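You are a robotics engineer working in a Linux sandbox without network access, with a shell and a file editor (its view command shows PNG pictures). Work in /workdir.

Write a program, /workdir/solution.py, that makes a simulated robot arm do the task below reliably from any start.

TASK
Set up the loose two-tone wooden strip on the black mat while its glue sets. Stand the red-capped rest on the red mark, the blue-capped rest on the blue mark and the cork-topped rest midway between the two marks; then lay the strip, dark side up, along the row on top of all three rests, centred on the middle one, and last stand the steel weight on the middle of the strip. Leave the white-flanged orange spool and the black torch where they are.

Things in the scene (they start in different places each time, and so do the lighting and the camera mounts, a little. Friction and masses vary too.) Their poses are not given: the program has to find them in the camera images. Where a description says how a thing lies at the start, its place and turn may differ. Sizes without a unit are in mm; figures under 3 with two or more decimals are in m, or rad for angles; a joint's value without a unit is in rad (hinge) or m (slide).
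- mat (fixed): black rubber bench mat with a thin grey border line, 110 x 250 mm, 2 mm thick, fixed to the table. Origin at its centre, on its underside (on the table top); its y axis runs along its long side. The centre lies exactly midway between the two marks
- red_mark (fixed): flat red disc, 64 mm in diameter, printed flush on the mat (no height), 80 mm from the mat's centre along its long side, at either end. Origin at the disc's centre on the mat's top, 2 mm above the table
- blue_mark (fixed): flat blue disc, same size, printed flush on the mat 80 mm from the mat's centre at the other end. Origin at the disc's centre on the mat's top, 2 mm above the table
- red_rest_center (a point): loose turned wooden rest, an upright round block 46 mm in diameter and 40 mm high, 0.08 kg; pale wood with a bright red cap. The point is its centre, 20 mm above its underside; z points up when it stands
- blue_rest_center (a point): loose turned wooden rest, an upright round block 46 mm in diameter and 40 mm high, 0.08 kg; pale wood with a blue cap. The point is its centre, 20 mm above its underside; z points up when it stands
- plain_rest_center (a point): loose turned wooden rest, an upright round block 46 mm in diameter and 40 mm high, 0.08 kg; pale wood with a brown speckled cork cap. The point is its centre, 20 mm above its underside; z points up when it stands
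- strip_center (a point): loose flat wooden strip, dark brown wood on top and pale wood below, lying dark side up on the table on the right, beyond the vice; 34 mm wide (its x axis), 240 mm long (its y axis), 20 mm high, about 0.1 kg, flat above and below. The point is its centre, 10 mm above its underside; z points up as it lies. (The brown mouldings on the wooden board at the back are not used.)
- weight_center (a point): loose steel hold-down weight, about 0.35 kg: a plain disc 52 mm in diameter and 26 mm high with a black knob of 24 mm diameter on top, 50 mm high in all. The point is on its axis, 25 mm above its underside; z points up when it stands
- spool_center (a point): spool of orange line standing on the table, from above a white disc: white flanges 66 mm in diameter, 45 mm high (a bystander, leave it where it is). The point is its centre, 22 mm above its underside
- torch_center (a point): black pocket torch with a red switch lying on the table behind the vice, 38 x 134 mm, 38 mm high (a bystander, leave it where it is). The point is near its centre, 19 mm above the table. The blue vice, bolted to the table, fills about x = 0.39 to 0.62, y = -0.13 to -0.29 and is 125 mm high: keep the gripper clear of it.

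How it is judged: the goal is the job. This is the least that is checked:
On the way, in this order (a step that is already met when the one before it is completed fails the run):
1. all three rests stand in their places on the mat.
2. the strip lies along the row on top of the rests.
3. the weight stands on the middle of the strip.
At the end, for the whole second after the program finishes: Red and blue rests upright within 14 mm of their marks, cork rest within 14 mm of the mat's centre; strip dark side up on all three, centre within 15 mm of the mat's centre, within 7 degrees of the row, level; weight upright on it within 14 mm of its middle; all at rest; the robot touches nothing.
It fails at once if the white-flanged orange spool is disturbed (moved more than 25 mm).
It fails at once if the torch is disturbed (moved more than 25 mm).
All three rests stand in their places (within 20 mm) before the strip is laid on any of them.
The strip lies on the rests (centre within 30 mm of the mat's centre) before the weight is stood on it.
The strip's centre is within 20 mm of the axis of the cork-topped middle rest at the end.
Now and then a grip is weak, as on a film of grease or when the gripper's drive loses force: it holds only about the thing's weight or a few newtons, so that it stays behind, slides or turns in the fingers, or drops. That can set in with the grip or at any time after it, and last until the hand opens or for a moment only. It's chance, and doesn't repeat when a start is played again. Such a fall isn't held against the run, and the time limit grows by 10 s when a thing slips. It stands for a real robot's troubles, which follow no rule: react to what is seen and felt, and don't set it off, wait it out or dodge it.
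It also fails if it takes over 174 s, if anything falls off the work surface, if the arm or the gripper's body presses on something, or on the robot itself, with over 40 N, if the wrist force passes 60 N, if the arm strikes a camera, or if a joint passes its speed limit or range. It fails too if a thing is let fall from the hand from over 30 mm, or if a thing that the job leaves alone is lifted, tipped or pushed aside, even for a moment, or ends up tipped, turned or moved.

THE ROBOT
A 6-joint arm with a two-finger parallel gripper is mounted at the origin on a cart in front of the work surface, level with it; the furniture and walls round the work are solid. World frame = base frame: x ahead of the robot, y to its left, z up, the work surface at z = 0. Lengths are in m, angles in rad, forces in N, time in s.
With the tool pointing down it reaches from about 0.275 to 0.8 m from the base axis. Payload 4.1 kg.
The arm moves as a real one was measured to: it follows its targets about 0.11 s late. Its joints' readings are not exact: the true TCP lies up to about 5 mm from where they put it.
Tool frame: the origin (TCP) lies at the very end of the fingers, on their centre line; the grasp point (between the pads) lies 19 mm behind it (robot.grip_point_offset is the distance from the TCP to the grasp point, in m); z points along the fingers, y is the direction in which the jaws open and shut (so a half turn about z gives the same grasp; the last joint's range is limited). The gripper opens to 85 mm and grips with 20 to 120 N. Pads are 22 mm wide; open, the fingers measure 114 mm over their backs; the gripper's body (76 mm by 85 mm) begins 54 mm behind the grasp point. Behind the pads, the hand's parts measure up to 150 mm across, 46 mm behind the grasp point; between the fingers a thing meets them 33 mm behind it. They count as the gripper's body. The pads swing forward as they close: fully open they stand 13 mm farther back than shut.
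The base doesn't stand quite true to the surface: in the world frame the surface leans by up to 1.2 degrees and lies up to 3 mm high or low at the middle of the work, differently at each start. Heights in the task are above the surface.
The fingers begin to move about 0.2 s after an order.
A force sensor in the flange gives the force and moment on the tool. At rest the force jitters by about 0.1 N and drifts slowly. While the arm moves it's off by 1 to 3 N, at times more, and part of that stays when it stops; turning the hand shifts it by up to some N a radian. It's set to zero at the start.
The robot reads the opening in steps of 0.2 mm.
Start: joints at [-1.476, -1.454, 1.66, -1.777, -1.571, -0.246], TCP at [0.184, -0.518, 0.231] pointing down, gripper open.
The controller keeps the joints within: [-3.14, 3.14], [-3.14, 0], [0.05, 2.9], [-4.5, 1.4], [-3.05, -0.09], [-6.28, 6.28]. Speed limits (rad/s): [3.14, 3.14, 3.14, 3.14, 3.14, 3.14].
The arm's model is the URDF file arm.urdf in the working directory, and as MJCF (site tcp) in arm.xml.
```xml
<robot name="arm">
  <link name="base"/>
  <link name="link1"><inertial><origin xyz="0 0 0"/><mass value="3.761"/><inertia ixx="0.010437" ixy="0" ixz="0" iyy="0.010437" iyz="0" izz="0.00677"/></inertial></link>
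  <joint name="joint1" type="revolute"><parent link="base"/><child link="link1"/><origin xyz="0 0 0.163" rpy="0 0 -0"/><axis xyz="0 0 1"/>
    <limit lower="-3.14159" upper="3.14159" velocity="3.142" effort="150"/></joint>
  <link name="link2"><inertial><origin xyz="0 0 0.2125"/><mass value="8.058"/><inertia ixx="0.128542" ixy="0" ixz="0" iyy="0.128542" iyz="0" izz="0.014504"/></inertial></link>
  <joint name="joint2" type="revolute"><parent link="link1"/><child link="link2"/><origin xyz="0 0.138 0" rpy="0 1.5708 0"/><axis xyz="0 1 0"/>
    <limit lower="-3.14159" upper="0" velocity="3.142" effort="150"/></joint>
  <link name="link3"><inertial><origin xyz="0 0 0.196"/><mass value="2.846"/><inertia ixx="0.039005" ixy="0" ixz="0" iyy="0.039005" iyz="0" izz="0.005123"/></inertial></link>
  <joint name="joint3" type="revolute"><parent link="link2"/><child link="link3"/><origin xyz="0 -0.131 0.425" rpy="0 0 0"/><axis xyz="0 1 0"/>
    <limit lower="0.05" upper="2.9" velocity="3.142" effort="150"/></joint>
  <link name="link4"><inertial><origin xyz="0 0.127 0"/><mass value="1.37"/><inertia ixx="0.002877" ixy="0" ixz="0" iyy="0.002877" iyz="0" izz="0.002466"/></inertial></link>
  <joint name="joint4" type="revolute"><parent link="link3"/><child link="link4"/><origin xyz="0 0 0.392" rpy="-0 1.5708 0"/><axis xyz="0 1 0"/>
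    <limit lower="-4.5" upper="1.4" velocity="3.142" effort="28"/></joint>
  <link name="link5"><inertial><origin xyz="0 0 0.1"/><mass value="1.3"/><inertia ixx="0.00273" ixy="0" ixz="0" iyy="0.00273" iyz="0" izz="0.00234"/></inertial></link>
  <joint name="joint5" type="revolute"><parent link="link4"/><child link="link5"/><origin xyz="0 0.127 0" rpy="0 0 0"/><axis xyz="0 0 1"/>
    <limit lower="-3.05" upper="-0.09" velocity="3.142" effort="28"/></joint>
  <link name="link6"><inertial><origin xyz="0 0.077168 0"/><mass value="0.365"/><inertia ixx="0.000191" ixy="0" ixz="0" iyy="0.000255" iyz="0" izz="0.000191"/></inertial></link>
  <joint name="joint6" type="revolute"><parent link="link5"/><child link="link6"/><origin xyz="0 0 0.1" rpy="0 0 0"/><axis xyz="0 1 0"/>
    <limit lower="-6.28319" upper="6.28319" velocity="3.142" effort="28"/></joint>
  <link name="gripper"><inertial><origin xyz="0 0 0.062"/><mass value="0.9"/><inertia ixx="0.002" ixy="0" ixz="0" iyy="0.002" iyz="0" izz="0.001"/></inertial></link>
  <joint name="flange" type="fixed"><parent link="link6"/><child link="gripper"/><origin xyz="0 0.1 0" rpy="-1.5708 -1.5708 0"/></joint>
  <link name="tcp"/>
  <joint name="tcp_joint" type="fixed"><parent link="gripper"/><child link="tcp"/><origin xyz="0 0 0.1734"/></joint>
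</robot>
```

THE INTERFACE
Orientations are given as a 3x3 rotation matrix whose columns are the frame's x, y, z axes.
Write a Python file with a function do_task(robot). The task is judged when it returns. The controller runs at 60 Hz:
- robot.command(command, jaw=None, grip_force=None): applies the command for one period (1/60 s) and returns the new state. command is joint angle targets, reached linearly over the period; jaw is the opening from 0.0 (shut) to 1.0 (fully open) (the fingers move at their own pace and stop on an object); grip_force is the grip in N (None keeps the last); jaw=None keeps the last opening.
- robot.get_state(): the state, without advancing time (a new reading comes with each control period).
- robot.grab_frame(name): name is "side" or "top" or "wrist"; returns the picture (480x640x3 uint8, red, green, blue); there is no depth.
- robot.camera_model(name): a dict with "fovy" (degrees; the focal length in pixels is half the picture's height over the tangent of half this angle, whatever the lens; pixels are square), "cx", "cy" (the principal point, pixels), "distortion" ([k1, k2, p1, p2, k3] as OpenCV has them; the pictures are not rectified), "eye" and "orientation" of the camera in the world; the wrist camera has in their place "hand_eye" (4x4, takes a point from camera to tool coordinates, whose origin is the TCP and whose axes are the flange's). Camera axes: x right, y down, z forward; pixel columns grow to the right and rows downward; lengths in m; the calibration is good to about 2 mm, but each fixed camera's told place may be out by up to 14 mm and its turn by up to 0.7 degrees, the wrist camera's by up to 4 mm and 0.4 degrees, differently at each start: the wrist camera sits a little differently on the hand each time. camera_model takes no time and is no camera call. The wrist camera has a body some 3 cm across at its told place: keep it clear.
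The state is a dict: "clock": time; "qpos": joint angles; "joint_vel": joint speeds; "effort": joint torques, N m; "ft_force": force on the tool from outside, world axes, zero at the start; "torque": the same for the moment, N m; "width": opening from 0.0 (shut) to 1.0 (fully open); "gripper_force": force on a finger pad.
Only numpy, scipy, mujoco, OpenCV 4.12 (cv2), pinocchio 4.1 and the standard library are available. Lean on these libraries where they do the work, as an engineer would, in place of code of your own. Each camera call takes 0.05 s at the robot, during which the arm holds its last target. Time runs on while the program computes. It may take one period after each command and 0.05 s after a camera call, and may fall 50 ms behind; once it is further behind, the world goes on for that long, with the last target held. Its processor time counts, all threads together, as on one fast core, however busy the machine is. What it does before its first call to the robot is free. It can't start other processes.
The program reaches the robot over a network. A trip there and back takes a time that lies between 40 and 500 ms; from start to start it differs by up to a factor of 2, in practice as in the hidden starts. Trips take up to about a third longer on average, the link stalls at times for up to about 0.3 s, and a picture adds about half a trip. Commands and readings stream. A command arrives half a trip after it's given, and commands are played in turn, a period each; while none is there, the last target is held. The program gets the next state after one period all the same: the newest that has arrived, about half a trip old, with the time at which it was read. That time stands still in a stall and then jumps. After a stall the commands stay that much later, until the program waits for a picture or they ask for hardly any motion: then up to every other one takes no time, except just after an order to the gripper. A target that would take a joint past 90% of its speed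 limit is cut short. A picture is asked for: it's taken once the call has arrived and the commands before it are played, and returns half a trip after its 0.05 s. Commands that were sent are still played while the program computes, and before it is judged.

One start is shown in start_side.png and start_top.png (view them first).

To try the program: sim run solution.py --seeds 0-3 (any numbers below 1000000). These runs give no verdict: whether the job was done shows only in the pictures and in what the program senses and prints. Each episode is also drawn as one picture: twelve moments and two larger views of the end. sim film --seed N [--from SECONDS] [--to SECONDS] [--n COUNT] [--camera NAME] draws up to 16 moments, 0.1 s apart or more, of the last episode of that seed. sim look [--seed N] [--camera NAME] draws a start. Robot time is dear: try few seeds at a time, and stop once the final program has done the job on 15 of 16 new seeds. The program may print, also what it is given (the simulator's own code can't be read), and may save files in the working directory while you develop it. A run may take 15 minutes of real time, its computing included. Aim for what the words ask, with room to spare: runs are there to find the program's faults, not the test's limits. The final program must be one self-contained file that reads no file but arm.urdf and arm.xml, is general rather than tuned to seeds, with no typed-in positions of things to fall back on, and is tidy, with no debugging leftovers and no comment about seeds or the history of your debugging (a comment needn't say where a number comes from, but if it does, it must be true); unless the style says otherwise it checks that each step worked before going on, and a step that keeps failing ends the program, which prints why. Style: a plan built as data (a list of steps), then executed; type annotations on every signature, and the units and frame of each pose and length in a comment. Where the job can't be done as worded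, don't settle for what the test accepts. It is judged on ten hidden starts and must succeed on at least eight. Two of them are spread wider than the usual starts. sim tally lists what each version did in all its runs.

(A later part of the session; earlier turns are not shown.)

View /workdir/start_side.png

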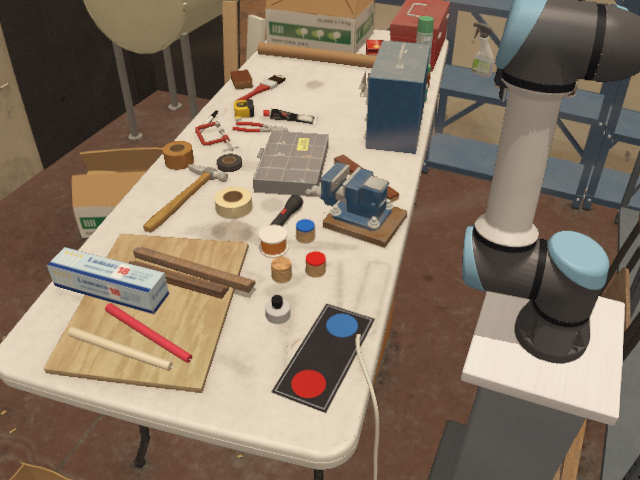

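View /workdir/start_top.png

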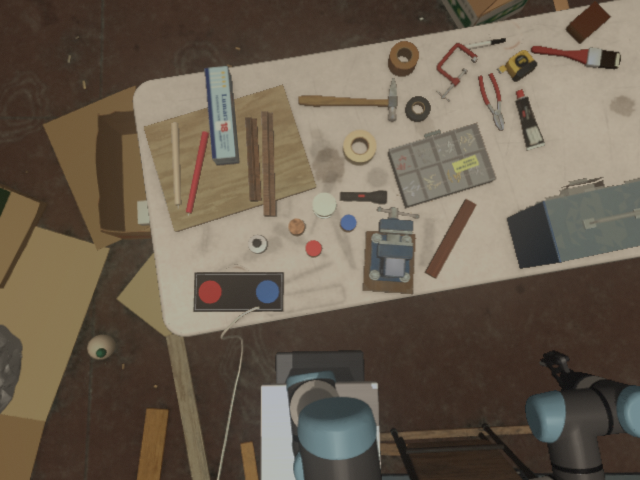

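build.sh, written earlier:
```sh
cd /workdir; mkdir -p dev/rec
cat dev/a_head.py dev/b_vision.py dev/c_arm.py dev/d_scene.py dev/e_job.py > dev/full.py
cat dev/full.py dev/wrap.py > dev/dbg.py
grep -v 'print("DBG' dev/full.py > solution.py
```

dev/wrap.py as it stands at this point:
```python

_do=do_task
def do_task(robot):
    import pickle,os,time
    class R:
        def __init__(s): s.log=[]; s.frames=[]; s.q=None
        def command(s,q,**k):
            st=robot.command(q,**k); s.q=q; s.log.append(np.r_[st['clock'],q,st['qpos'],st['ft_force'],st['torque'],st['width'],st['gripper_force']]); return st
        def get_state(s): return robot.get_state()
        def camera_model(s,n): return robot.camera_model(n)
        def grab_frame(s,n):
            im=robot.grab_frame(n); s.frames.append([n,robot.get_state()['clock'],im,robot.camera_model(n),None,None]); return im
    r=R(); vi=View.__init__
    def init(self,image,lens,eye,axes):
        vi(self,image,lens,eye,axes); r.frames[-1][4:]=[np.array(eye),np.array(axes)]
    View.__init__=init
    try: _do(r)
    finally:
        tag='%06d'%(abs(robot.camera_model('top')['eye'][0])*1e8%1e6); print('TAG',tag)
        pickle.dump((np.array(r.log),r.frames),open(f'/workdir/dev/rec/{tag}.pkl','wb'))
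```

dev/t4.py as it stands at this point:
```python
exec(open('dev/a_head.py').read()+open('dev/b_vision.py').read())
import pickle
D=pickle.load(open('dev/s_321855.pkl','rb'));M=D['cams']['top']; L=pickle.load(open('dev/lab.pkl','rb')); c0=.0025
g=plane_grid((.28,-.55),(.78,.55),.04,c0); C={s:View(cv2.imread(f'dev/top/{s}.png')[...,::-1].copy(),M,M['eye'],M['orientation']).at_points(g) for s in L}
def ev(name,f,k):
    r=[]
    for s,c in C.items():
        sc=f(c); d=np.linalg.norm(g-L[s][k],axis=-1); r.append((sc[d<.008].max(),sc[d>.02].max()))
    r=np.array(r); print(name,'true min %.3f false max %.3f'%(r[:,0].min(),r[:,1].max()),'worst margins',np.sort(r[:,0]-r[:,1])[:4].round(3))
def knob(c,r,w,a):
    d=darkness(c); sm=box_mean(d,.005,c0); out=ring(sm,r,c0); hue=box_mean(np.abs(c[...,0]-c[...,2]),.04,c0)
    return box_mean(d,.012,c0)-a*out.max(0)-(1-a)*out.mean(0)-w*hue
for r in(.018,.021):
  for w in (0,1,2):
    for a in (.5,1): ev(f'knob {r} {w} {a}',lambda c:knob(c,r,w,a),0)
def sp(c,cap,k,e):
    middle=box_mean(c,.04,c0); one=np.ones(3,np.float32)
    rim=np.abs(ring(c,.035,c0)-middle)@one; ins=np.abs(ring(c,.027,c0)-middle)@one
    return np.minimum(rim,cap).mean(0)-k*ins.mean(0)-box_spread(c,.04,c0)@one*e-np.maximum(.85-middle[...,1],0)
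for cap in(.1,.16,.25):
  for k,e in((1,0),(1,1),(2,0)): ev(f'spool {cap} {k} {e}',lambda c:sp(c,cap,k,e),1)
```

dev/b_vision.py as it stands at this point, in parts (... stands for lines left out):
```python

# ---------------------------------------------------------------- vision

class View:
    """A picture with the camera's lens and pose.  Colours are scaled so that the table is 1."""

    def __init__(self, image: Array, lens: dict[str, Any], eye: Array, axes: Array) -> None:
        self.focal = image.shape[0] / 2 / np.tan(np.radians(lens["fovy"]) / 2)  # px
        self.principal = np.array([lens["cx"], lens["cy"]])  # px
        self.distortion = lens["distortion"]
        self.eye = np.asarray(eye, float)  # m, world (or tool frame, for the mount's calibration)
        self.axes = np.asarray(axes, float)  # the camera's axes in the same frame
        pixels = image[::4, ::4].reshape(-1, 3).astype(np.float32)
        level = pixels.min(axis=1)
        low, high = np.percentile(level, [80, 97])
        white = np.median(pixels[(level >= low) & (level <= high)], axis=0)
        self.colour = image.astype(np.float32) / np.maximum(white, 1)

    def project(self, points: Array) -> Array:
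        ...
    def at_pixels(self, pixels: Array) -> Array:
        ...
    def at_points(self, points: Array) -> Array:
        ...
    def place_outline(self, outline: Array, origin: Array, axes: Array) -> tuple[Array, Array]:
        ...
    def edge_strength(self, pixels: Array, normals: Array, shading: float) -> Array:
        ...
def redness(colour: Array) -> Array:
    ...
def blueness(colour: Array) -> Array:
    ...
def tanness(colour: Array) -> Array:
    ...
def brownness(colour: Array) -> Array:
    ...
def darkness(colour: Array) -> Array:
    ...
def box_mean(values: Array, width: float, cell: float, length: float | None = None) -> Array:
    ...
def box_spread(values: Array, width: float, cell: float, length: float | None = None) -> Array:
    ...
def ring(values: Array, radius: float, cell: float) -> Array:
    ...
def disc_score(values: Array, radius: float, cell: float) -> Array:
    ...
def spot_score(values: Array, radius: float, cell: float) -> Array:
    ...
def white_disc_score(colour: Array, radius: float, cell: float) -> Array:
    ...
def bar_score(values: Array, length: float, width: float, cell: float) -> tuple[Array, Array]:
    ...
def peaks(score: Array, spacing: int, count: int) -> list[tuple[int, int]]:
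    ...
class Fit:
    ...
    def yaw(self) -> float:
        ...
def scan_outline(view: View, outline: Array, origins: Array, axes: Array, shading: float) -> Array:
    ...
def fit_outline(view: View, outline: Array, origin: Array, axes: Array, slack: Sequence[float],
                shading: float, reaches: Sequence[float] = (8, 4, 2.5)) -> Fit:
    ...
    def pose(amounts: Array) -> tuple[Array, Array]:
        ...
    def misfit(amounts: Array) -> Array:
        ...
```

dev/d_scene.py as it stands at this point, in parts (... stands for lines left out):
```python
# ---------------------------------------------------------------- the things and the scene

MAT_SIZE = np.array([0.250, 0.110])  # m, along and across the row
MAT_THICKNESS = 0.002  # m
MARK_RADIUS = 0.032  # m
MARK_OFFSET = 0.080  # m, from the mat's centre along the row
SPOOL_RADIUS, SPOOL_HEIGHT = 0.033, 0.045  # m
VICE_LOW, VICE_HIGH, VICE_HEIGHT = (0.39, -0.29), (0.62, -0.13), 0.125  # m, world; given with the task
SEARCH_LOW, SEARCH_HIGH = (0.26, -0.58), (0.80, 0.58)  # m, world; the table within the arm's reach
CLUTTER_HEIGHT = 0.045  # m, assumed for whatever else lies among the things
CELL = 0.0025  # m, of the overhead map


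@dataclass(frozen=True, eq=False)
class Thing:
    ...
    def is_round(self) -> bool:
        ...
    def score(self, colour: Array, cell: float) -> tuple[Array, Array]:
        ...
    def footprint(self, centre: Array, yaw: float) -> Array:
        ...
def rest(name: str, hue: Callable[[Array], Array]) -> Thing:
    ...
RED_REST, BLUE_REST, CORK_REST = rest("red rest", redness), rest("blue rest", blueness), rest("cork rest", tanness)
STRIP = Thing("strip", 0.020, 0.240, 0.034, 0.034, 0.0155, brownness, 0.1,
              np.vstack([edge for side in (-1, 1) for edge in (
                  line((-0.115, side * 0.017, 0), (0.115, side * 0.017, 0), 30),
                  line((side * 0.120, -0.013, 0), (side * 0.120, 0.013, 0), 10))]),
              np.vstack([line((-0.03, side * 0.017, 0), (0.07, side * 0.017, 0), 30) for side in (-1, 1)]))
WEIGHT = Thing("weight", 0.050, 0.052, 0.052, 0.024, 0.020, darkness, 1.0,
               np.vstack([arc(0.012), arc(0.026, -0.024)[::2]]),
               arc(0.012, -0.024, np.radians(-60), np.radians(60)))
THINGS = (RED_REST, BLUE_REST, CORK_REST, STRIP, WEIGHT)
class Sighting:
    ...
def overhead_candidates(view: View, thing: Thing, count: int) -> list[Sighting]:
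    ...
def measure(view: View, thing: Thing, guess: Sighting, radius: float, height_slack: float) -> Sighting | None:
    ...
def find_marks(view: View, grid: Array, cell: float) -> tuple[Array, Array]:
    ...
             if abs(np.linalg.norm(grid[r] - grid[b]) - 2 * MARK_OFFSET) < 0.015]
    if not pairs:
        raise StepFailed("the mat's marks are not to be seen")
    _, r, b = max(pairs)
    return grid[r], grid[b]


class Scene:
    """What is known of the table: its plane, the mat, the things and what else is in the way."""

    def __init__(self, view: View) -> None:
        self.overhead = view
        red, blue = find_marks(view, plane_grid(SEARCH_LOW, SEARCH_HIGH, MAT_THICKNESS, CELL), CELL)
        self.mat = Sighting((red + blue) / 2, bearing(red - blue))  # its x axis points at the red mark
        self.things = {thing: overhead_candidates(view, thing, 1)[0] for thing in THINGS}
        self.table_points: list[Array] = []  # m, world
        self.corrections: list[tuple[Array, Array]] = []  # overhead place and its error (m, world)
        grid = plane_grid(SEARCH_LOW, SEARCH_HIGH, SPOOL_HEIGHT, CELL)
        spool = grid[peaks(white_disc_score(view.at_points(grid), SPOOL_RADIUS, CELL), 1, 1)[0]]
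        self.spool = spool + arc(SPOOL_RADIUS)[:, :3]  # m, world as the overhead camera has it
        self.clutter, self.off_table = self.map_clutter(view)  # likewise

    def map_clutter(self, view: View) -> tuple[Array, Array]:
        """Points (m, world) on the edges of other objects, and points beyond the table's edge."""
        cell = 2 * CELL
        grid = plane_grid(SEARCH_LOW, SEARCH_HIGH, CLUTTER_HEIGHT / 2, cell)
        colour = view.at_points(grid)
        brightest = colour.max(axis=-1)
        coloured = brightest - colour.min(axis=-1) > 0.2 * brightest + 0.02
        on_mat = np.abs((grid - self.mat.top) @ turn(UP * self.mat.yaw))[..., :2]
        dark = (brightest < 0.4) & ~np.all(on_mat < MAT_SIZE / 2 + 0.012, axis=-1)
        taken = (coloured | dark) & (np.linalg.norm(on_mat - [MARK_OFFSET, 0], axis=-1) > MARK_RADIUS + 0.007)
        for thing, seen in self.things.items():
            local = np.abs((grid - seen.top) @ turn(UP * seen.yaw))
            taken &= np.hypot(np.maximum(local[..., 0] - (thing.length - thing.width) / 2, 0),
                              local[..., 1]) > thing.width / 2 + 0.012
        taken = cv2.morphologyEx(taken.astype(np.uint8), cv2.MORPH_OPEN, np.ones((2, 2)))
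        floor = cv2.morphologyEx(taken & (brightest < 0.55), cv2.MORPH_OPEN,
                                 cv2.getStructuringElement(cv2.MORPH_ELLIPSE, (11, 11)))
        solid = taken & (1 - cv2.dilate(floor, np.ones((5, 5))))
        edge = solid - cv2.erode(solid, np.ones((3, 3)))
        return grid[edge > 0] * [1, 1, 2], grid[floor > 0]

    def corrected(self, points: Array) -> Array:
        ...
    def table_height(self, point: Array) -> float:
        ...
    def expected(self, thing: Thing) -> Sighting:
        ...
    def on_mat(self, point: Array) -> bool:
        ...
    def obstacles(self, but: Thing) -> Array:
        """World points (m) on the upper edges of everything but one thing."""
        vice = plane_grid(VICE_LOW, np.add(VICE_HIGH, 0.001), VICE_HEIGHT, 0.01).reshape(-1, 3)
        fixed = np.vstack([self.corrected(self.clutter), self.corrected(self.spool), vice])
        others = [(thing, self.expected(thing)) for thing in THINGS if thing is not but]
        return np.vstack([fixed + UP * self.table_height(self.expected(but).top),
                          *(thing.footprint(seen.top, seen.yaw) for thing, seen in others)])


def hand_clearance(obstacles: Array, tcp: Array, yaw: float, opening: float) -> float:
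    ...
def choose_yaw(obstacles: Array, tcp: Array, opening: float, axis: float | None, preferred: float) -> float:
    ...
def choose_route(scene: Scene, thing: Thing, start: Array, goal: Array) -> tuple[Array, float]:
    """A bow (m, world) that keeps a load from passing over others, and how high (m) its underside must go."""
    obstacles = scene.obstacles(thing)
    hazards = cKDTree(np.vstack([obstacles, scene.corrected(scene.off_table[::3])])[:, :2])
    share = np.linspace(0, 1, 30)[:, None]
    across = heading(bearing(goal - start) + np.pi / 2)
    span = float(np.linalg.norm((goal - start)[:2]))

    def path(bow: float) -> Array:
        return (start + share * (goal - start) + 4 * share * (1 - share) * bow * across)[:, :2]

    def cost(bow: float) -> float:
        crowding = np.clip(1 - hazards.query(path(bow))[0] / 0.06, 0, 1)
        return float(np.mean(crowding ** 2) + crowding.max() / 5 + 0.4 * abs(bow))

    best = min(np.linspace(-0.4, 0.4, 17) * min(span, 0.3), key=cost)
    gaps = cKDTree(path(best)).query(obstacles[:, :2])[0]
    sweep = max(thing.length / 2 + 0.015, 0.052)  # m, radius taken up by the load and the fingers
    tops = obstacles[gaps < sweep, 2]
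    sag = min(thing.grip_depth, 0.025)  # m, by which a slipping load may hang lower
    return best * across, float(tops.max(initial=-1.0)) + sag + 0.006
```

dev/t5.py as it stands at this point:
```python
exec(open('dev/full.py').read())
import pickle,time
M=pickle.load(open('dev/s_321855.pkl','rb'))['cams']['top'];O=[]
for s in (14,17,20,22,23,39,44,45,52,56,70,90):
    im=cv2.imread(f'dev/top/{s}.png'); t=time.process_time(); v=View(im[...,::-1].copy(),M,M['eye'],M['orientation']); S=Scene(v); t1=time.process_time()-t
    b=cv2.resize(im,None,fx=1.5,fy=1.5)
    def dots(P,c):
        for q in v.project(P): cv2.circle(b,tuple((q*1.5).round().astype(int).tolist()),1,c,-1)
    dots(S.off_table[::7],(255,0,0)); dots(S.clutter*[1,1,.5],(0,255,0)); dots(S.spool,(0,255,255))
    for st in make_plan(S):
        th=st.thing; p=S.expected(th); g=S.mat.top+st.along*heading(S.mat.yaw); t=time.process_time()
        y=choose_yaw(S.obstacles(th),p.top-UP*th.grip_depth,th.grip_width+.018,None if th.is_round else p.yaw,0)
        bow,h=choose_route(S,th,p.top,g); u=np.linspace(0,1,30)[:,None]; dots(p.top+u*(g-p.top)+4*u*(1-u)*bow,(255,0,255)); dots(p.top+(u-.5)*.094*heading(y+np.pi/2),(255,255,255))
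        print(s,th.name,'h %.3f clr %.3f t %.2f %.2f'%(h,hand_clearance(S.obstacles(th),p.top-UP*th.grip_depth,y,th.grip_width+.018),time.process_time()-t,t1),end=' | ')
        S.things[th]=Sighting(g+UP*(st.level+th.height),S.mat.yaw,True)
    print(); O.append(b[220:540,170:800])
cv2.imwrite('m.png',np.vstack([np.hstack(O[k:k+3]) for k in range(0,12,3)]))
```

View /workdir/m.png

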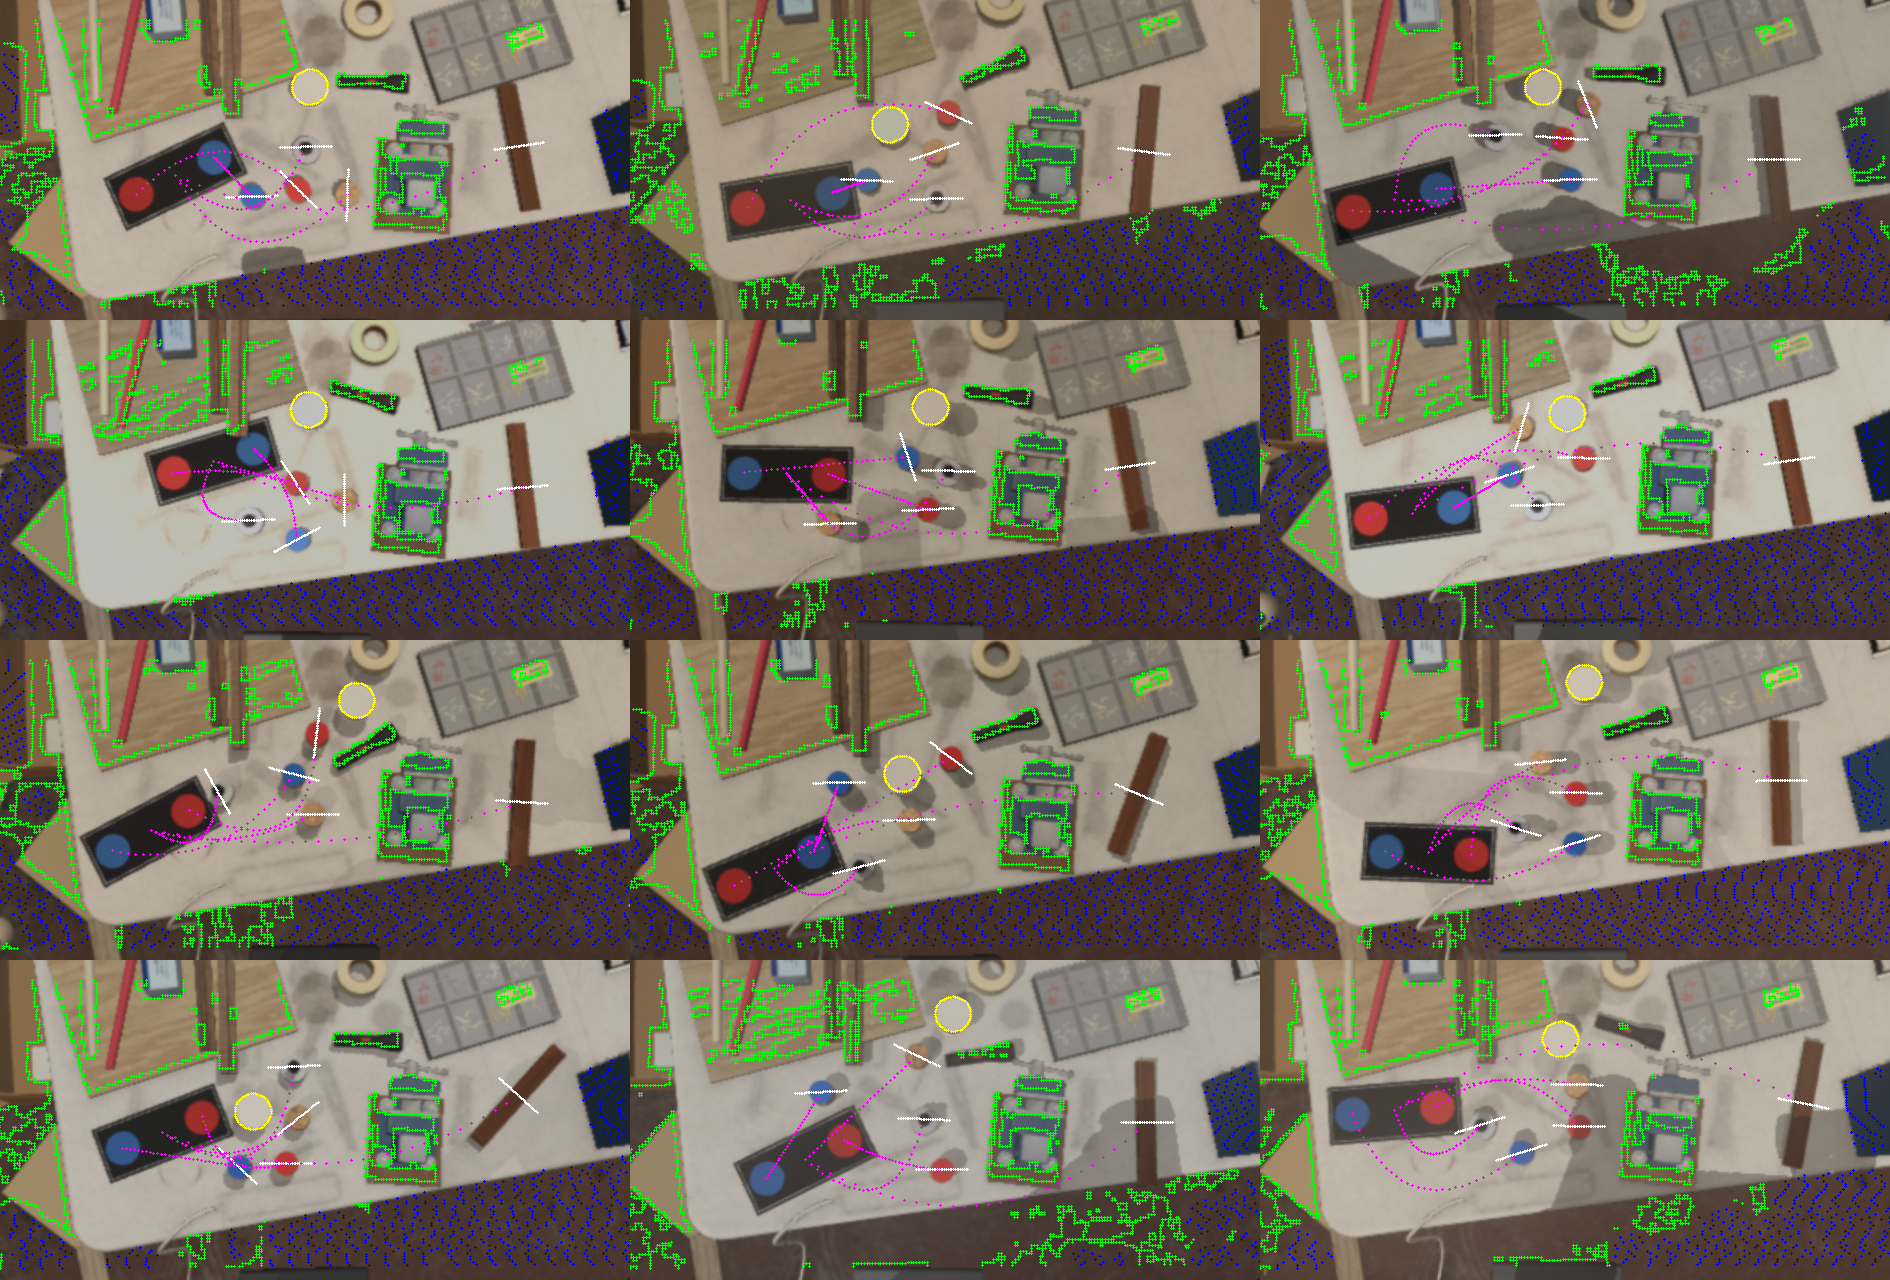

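```bash
cd /workdir; cat > dev/ed.py <<'E'
def sub(f,a,b):
    s=open('/workdir/dev/'+f).read(); assert s.count(a)==1,(f,a,s.count(a)); open('/workdir/dev/'+f,'w').write(s.replace(a,b))
def between(f,a,b,new):
    s=open('/workdir/dev/'+f).read(); i=s.index(a); j=s.index(b,i); open('/workdir/dev/'+f,'w').write(s[:i]+new+s[j:])
E
cd dev; python - <<'E'
from ed import *
sub('b_vision.py','''        low, high = np.percentile(level, [80, 97])
''','''        black, low, high = np.percentile(level, [1, 80, 97]).astype(np.float32)
''')
sub('b_vision.py','image.astype(np.float32) / np.maximum(white, 1)','np.maximum(image.astype(np.float32) - black, 0) / np.maximum(white - black, 1)')
sub('b_vision.py','so that the table is 1.','from black 0 to the table\'s 1.')
sub('d_scene.py','VICE_LOW, VICE_HIGH, VICE_HEIGHT =','TORCH_LENGTH, TORCH_WIDTH = 0.134, 0.038  # m\nVICE_LOW, VICE_HIGH, VICE_HEIGHT =')
between('d_scene.py','        grid = plane_grid(SEARCH_LOW, SEARCH_HIGH, SPOOL','    def map_clutter','''        self.bystanders = np.vstack([find_spool(view), find_torch(view)])  # m, world, not yet corrected
        self.clutter, self.off_table = self.map_clutter(view)  # likewise

''')
sub('d_scene.py','class Scene:','''def find_spool(view: View) -> Array:
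    """World points (m) round the top of the spool in an overhead picture."""
    grid = plane_grid(SEARCH_LOW, SEARCH_HIGH, SPOOL_HEIGHT, CELL)
    at = peaks(white_disc_score(view.at_points(grid), SPOOL_RADIUS, CELL), 1, 1)[0]
    return grid[at] + arc(SPOOL_RADIUS)[:, :3]


def find_torch(view: View) -> Array:
    """World points (m) covering the top of the torch in an overhead picture."""
    grid = plane_grid(SEARCH_LOW, SEARCH_HIGH, TORCH_WIDTH / 2, 2 * CELL)
    colour = view.at_points(grid)
    blackness = 1 - np.minimum(colour[..., 1], 1) - 2 * np.abs(colour[..., 0] - colour[..., 2])
    score, yaw = bar_score(cv2.medianBlur(blackness, 5), TORCH_LENGTH, 0.026, 2 * CELL)
    at = peaks(score, 1, 1)[0]
    half = np.array([TORCH_LENGTH, TORCH_WIDTH]) / 2
    body = plane_grid(-half, half + 0.001, TORCH_WIDTH / 2, TORCH_WIDTH / 4).reshape(-1, 3)
    return grid[at] + body @ turn(UP * yaw[at]).T


class Scene:''')
sub('d_scene.py','self.corrected(self.spool)','self.corrected(self.bystanders)')
sub('d_scene.py',"        self.overhead = view\n","")
between('d_scene.py','    hazards = cKDTree','    share =','''    extent = thing.length / 2  # m
    hazards = [(1.0, cKDTree(obstacles[obstacles[:, 2] < VICE_HEIGHT - 0.03, :2])),
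               (3.0, cKDTree(scene.corrected(scene.bystanders)[:, :2])),
               (2.0, cKDTree(scene.corrected(scene.off_table[::3])[:, :2]))]  # how bad it is to drop on each
''')
between('d_scene.py','        crowding =','    best =','''        crowding = sum(harm * np.clip(1 - tree.query(path(bow))[0] / (extent + 0.04), 0, 1) ** 2
                       for harm, tree in hazards)
        return float(crowding.mean() + crowding.max() / 5 + 0.4 * abs(bow))

''')
sub('d_scene.py','max(thing.length / 2 + 0.015, 0.052)','max(extent + 0.015, 0.052)')
sub('t5.py','S.spool','S.bystanders')
E
cd ..; sh dev/build.sh; OPENBLAS_NUM_THREADS=1 python dev/t5.py >/dev/null; sim run dev/dbg.py --seeds 20
```

View /workdir/m.png

```text
seed 20: ran (55.77 s, 0.35 s of it while the program computed)
  peaks (forces smoothed over 0.04 s; joint_speed as a share of its limit): {'wrist_N': 53.41, 'joint_speed': 0.58}
  printed:
    DBG mat [4.453e-01 3.042e-01 3.000e-04] [ 0.0053  0.0117 -0.0017] 1.0 103.38878190016032
    DBG measure red rest [ 0.5513 -0.0141  0.0316] [-0.0015 -0.0008 -0.0068] 0.57 1.0
    DBG err [ 124.6 -396.1  -10.3] 0.0
    DBG clearance 0.028640129944276196 -1.459930355053499
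    DBG gap 0.04502810304449649 44.25753350676587 [-16.2 -25.3  41.6]
    DBG route [-0.114 -0.036  0.   ] 0.074 65.83806405399427
    DBG held [0. 0. 3.] [-4.4 -0.3  4. ] [0. 0. 0.] 0.54
    DBG felt False -3.1 -3.5
    DBG measure red rest [0.4267 0.3824 0.0419] [-0.      0.0004  0.    ] 0.25 0.5
    DBG err [-0.   0.4  0. ] 0.0
      15.1 s  the red rest is in place
    DBG measure cork rest [ 0.6163 -0.0645  0.0344] [ 0.     -0.0029  0.004 ] 0.35 1.0
    DBG err [ 171.1 -368.7   -5.9] 0.0
    DBG clearance 0.008968009972866332 -77.97253015555128
    DBG gap 0.044854918032786885 45.40676983015146 [12.7  3.7 13.7]
    DBG route [-0.054 -0.025  0.   ] 0.075 -55.65677567973131
    DBG held [ 0.  0. -6.] [ 0.4  0.2 -5.4] [0. 0. 0.] 0.35
    DBG felt False -3.0 -3.5
    DBG measure cork rest [0.4437 0.3045 0.0313] [-0.0015  0.0003 -0.009 ] 0.32 1.0
    DBG err [-1.5  0.3 -9. ] 0.0
    DBG clearance -0.001736520136880566 -61.54241883632362
    DBG gap 0.04450854800936768 48.47255365148918 [-2.1  0.   5.5]
    DBG route [-0.    -0.001 -0.   ] 0.08 -55.65677567973131
    DBG held [0. 0. 0.] [ 0.4 -0.  -0. ] [0. 0. 0.] 0.29
    DBG felt False -3.0 -3.5
    DBG measure cork rest [0.4459 0.3044 0.0315] [ 0.0006  0.0001 -0.0088] 0.32 1.0
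    DBG err [ 0.6  0.1 -8.8] 0.0
    DBG clearance -0.001123325219202699 -55.68346089962652
    DBG gap 0.04450854800936768 47.669742658135874 [-2.5 -0.7  3.8]
    DBG route [ 0. -0.  0.] 0.08 -55.65677567973131
    DBG held [0. 0. 0.] [ 0.4 -0.1  0.1] [0. 0. 0.] 0.29
    DBG felt False -3.0 -3.5
    DBG measure cork rest [0.4455 0.3046 0.0314] [ 0.0002  0.0004 -0.0089] 0.32 1.0
    DBG err [ 0.2  0.4 -8.9] 0.0
    DBG clearance -0.0015962195634694823 -55.63758717804923
    DBG gap 0.04450854800936768 48.43728982592438 [-2.1 -0.5  5.2]
    DBG route [ 0. -0.  0.] 0.08 -55.65677567973131
    DBG held [ 0.   0.  -0.5] [ 0.9 -0.1  0.4] [0. 0. 0.] 0.31
    DBG felt False -3.0 -3.5
    DBG measure cork rest [0.4458 0.3046 0.0314] [ 0.0005  0.0004 -0.0089] 0.32 1.0
    DBG err [ 0.5  0.4 -8.9] 0.0
    Stopped: the cork rest is not in place after 4 attempts
    TAG 102351
seed 20 drawn, picture: /workdir/pics/film_5_20.png
1 run
```

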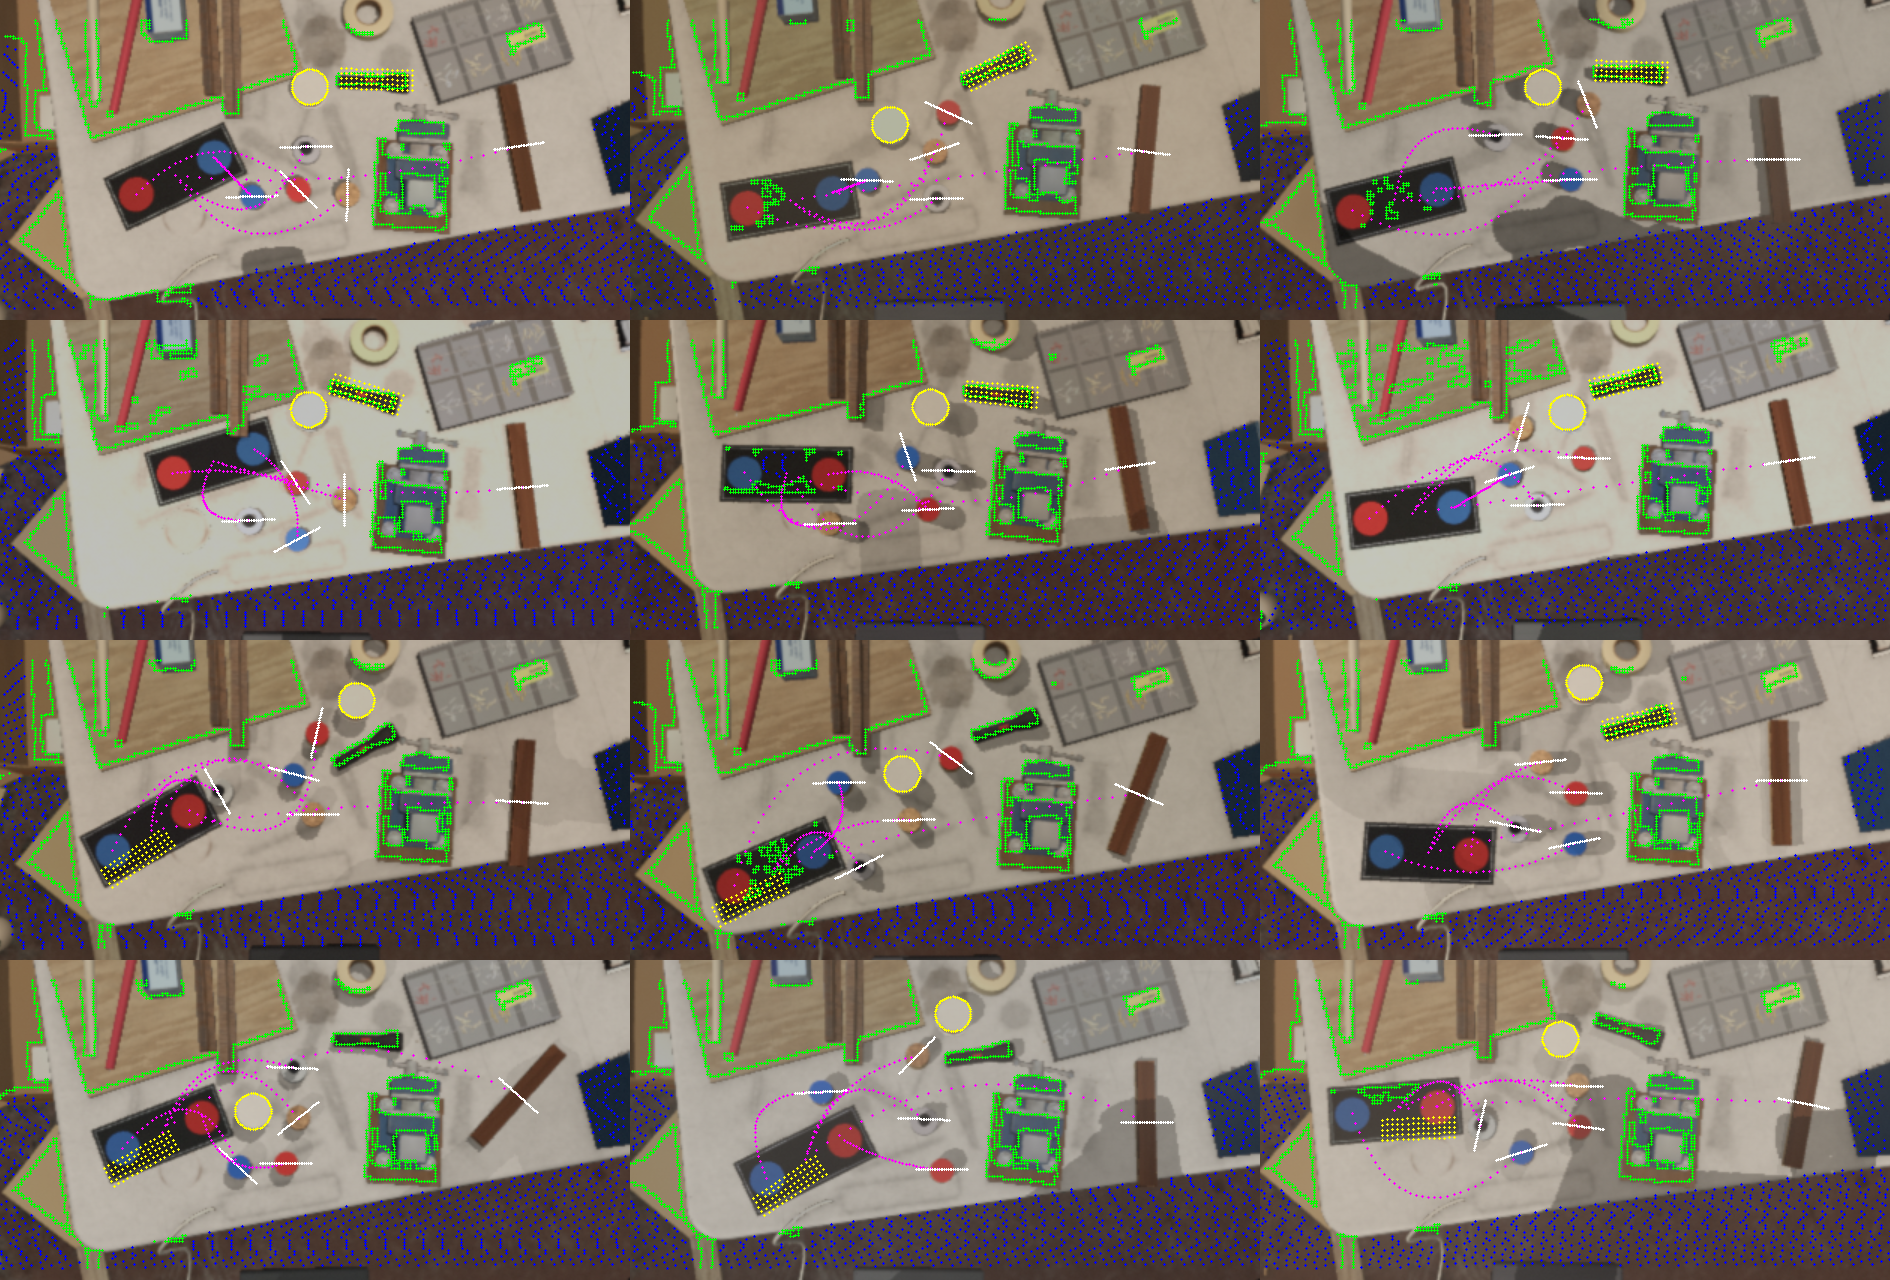

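```bash
cd /workdir; python - <<'E'
import pickle,cv2,numpy as np
log,F=pickle.load(open('dev/rec/102351.pkl','rb'))
z=lambda i,a,b:cv2.resize(F[i][2][a:a+160,b:b+213,::-1],(640,480),interpolation=cv2.INTER_CUBIC)
f=lambda i:F[i][2][...,::-1]
cv2.imwrite('m.png',np.vstack([np.hstack([f(2),f(3),z(3,160,208)]),np.hstack([f(4),f(5),z(5,150,208)]),np.hstack([f(7),z(6,160,208),z(8,160,208)])]))
E
```

View /workdir/m.png

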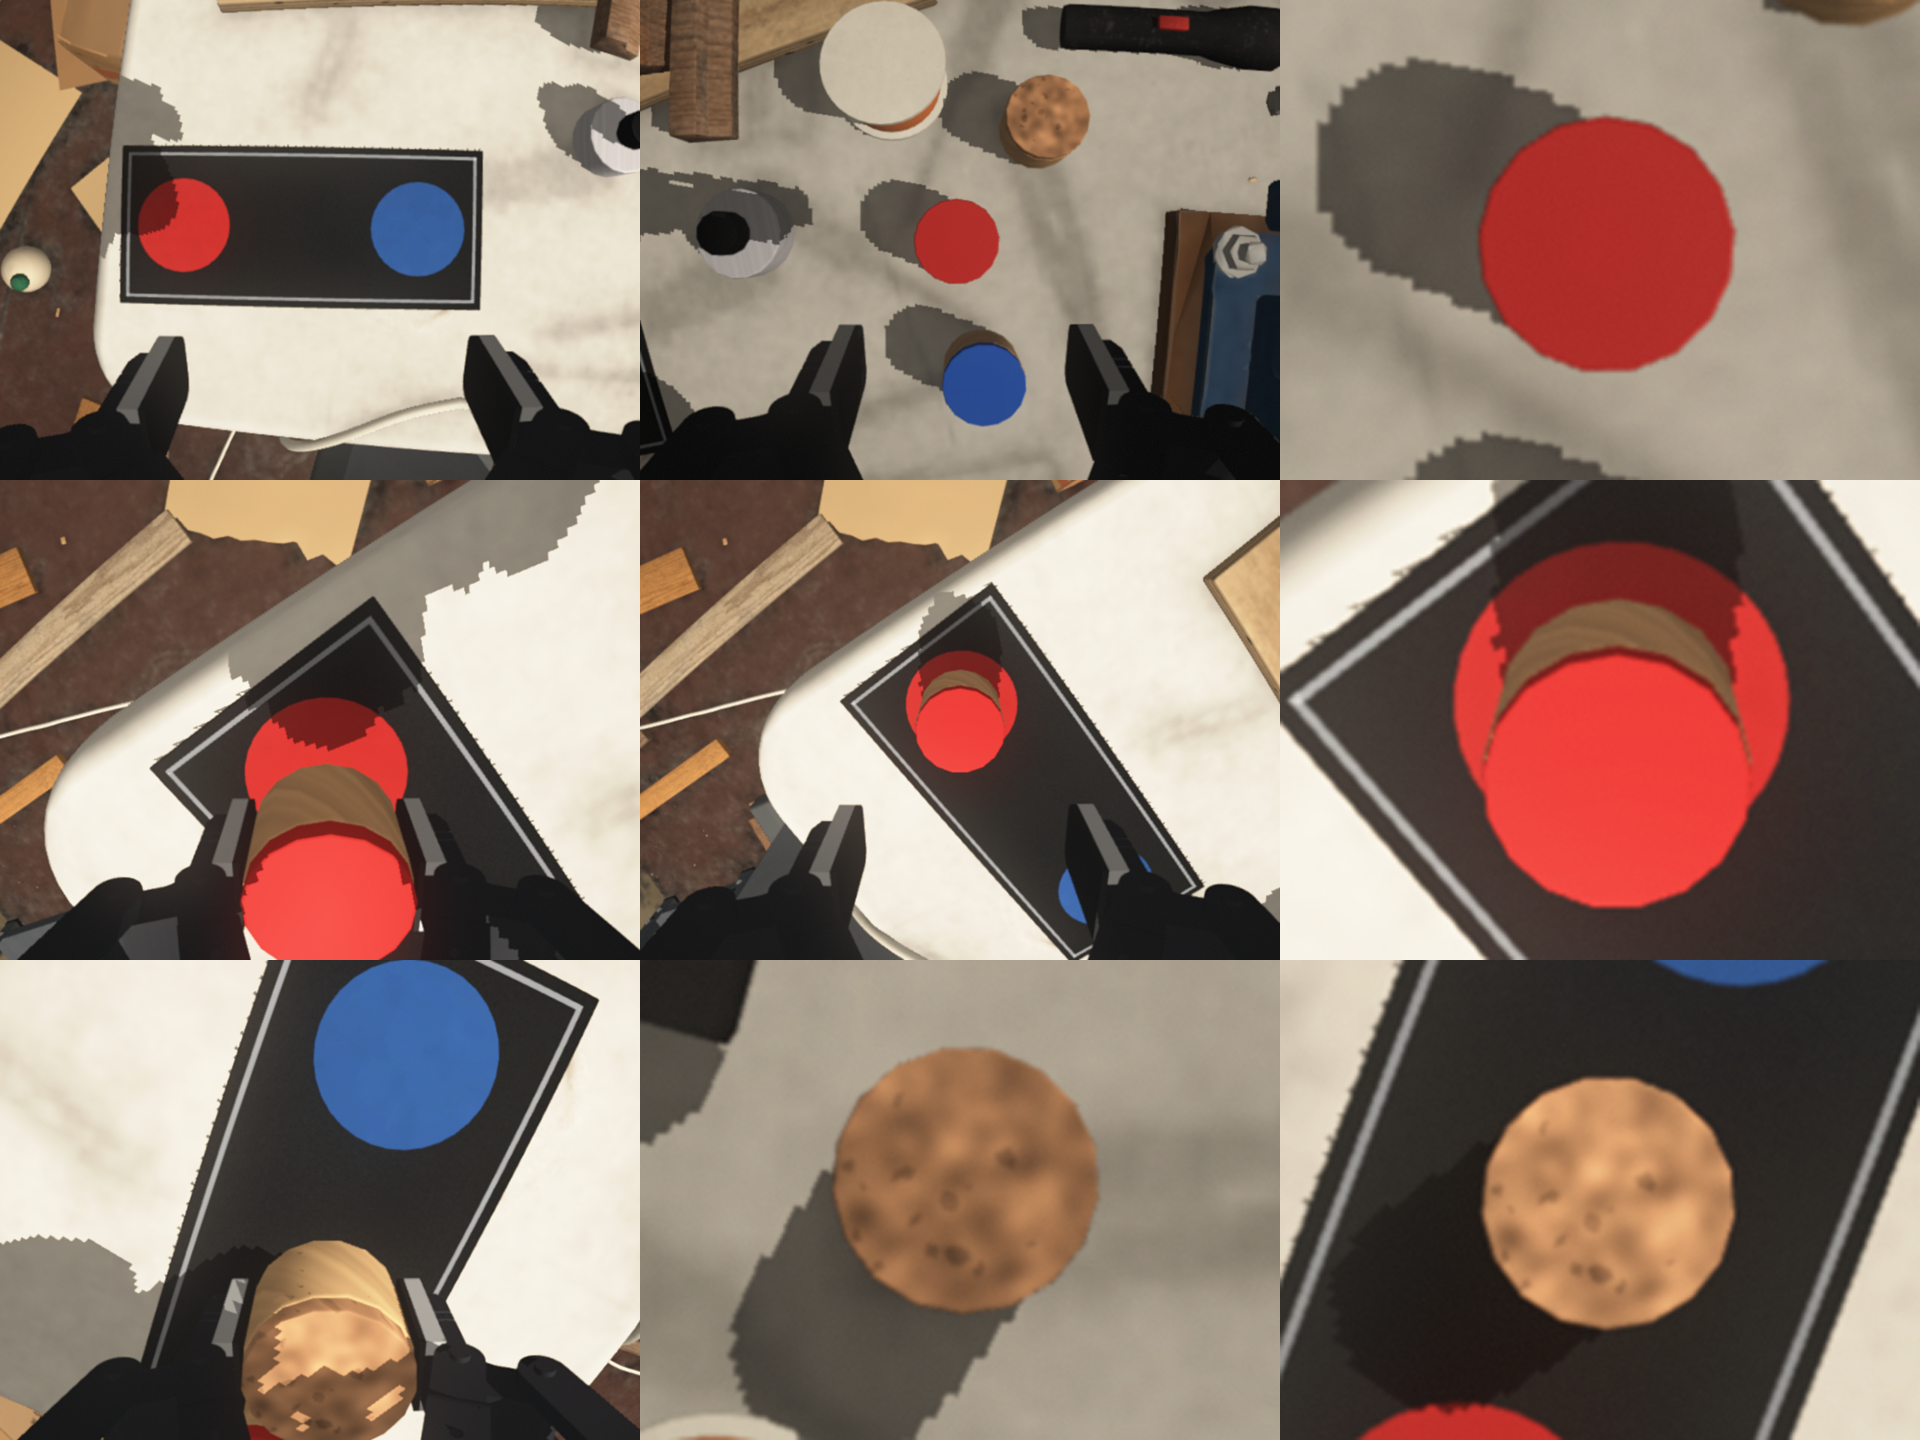

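```bash
cd /workdir; cat > dev/t6.py <<'E'
exec(open('dev/full.py').read())
import pickle
np.set_printoptions(precision=2,suppress=True,linewidth=200)
log,F=pickle.load(open('dev/rec/102351.pkl','rb'))
V=lambda i:View(F[i][2],F[i][3],F[i][4],F[i][5])
def rays(th,ids,p):
    out=[]
    for i in ids:
        v=V(i); s=measure(v,th,Sighting(np.array(p)),.03,.01)
        if s: out.append((v.eye,s.top))
    A=[];b=[]
    for e,t in out:
        d=(t-e)/np.linalg.norm(t-e); P=np.eye(3)-np.outer(d,d); A.append(P); b.append(P@e)
    X=np.linalg.lstsq(np.vstack(A),np.hstack(b),rcond=None)[0]; print('tri',X*1e3,[23*(e[2]-X[2])/(e[2]-t[2]) for e,t in out],[e*1e3 for e,t in out])
rays(CORK_REST,[3,6],(.616,-.064,.035))
rays(BLUE_REST,[3,6],(.475,-.03,.035))
class Rb:
    def get_state(s): return {'qpos':log[0,1:7]}
    def camera_model(s,n): return F[0][3]
a=Arm(Rb()); i=np.argmax(log[:,15])
for r in log[i-70:i+40:4]: print(r[0].round(2),a.forward(r[1:7])[0]*1e3,a.forward(r[7:13])[0]*1e3,r[13:16],(r[19]*85).round(1),r[20].round(1))
print([f[1] for f in F])
E
python dev/t6.py
```

```text
DBG measure cork rest [ 0.62 -0.07  0.03] [ 0. -0. -0.] 0.3 0.96
DBG measure cork rest [ 0.62 -0.06  0.03] [ 0. -0. -0.] 0.36 1.0
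tri [616.43 -64.27  42.14] [np.float64(22.235491895036485), np.float64(22.30884479563352)] [array([552.75, -13.28, 298.35]), array([616.32, -61.54, 290.48])]
DBG measure blue rest [ 0.47 -0.03  0.03] [-0.  0. -0.] 0.6 1.0
DBG measure blue rest [ 0.47 -0.03  0.03] [-0.01  0.   -0.  ] 0.66 0.9
tri [474.56 -26.97  41.38] [np.float64(22.14763350452761), np.float64(22.027089452584963)] [array([552.75, -13.28, 298.35]), array([616.32, -61.54, 290.48])]
6.64 [551.3  -14.05  36.72] [551.18 -14.02  43.11] [-5.19 -5.31  0.03] 64.1 0.0
6.71 [551.29 -14.05  32.68] [551.29 -14.04  41.25] [-5.42 -5.04  0.87] 64.1 0.0
6.78 [551.29 -14.05  27.93] [551.35 -14.07  38.74] [-5.14 -4.8   0.72] 64.1 0.0
6.83 [551.29 -14.05  22.74] [551.34 -14.08  35.94] [-5.23 -4.99  0.64] 64.1 0.0
6.91 [551.29 -14.05  17.42] [551.3  -14.05  31.5 ] [-4.73 -5.66  0.16] 64.1 0.0
6.98 [551.29 -14.05  12.3 ] [551.36 -14.06  26.92] [-5.56 -5.85  0.95] 64.1 0.0
7.04 [551.29 -14.05   7.67] [551.35 -14.05  21.82] [-5.04 -5.27  1.54] 64.1 0.0
7.11 [551.3  -14.05   3.79] [551.32 -14.05  16.62] [-5.09 -5.39 -0.4 ] 64.1 0.0
7.18 [551.3  -14.05   0.85] [551.3  -14.05  11.67] [-4.52 -4.81  0.56] 64.1 0.0
7.24 [551.3  -14.05  -1.09] [551.29 -14.08   7.25] [-4.42 -5.07  0.  ] 64.1 0.0
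7.3 [551.3  -14.05  -2.09] [551.28 -14.06   4.06] [-5.01 -4.86  0.3 ] 64.1 0.0
7.38 [551.3  -14.05  -2.39] [551.24 -14.04   0.82] [-5.07 -5.25 -0.13] 64.1 0.0
7.44 [551.3  -14.05  -2.39] [551.21 -14.02  -1.  ] [-4.43 -5.1  -0.25] 64.1 0.0
7.51 [551.3  -14.05  -2.39] [551.25 -14.05  -1.91] [-5.19 -5.07  0.21] 64.1 0.0
7.58 [551.3  -14.05  -2.39] [551.26 -14.07  -2.27] [-4.69 -5.11  0.36] 64.1 0.0
7.64 [551.3  -14.05  -2.39] [551.26 -14.04  -2.38] [-5.23 -5.19  0.21] 64.1 0.0
7.71 [551.3  -14.05  -2.39] [551.38 -14.7   -2.15] [-17.22 -24.81  22.86] 60.6 11.0
7.77 [551.3  -14.05  -2.39] [551.98 -16.99  -0.81] [-20.31 -26.23  43.93] 52.6 21.8
7.84 [551.3  -14.05  -2.39] [553.16 -17.2    0.55] [-17.45 -24.73  43.44] 45.0 45.7
7.91 [551.3  -14.05  -2.39] [553.18 -17.21   0.57] [-16.45 -24.96  41.55] 45.0 44.3
7.98 [551.3  -14.05  -2.39] [553.16 -17.22   0.57] [-16.58 -25.23  41.41] 45.0 44.3
8.04 [551.3  -14.05  -1.88] [553.15 -17.23   0.56] [-16.64 -24.84  41.56] 45.0 44.3
8.11 [551.29 -14.05   2.94] [553.19 -17.23   0.58] [-16.37 -24.75  41.6 ] 45.0 44.3
8.18 [551.28 -14.05  14.1 ] [553.11 -17.2    0.65] [-11.19 -26.57  30.73] 44.9 41.2
8.24 [551.3  -14.05  30.09] [552.35 -15.68   1.51] [-4.76 -4.57 -1.92] 44.7 46.0
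8.3 [551.3  -14.05  47.39] [551.04 -14.29   5.48] [-5.86 -5.42 -2.52] 44.7 46.0
8.38 [551.28 -14.05  61.98] [550.93 -14.05  17.99] [-5.13 -4.61 -1.24] 44.7 46.0
8.43 [551.2  -14.01  70.87] [551.15 -14.04  31.3 ] [-5.54 -5.01 -1.25] 44.7 46.0
[0.125, 0.3583, 3.95, 5.5417, 10.8833, 15.0833, 18.5083, 23.5833, 28.2667, 32.4917, 37.2917, 41.2833, 45.9167, 49.9083, 54.4333]
```

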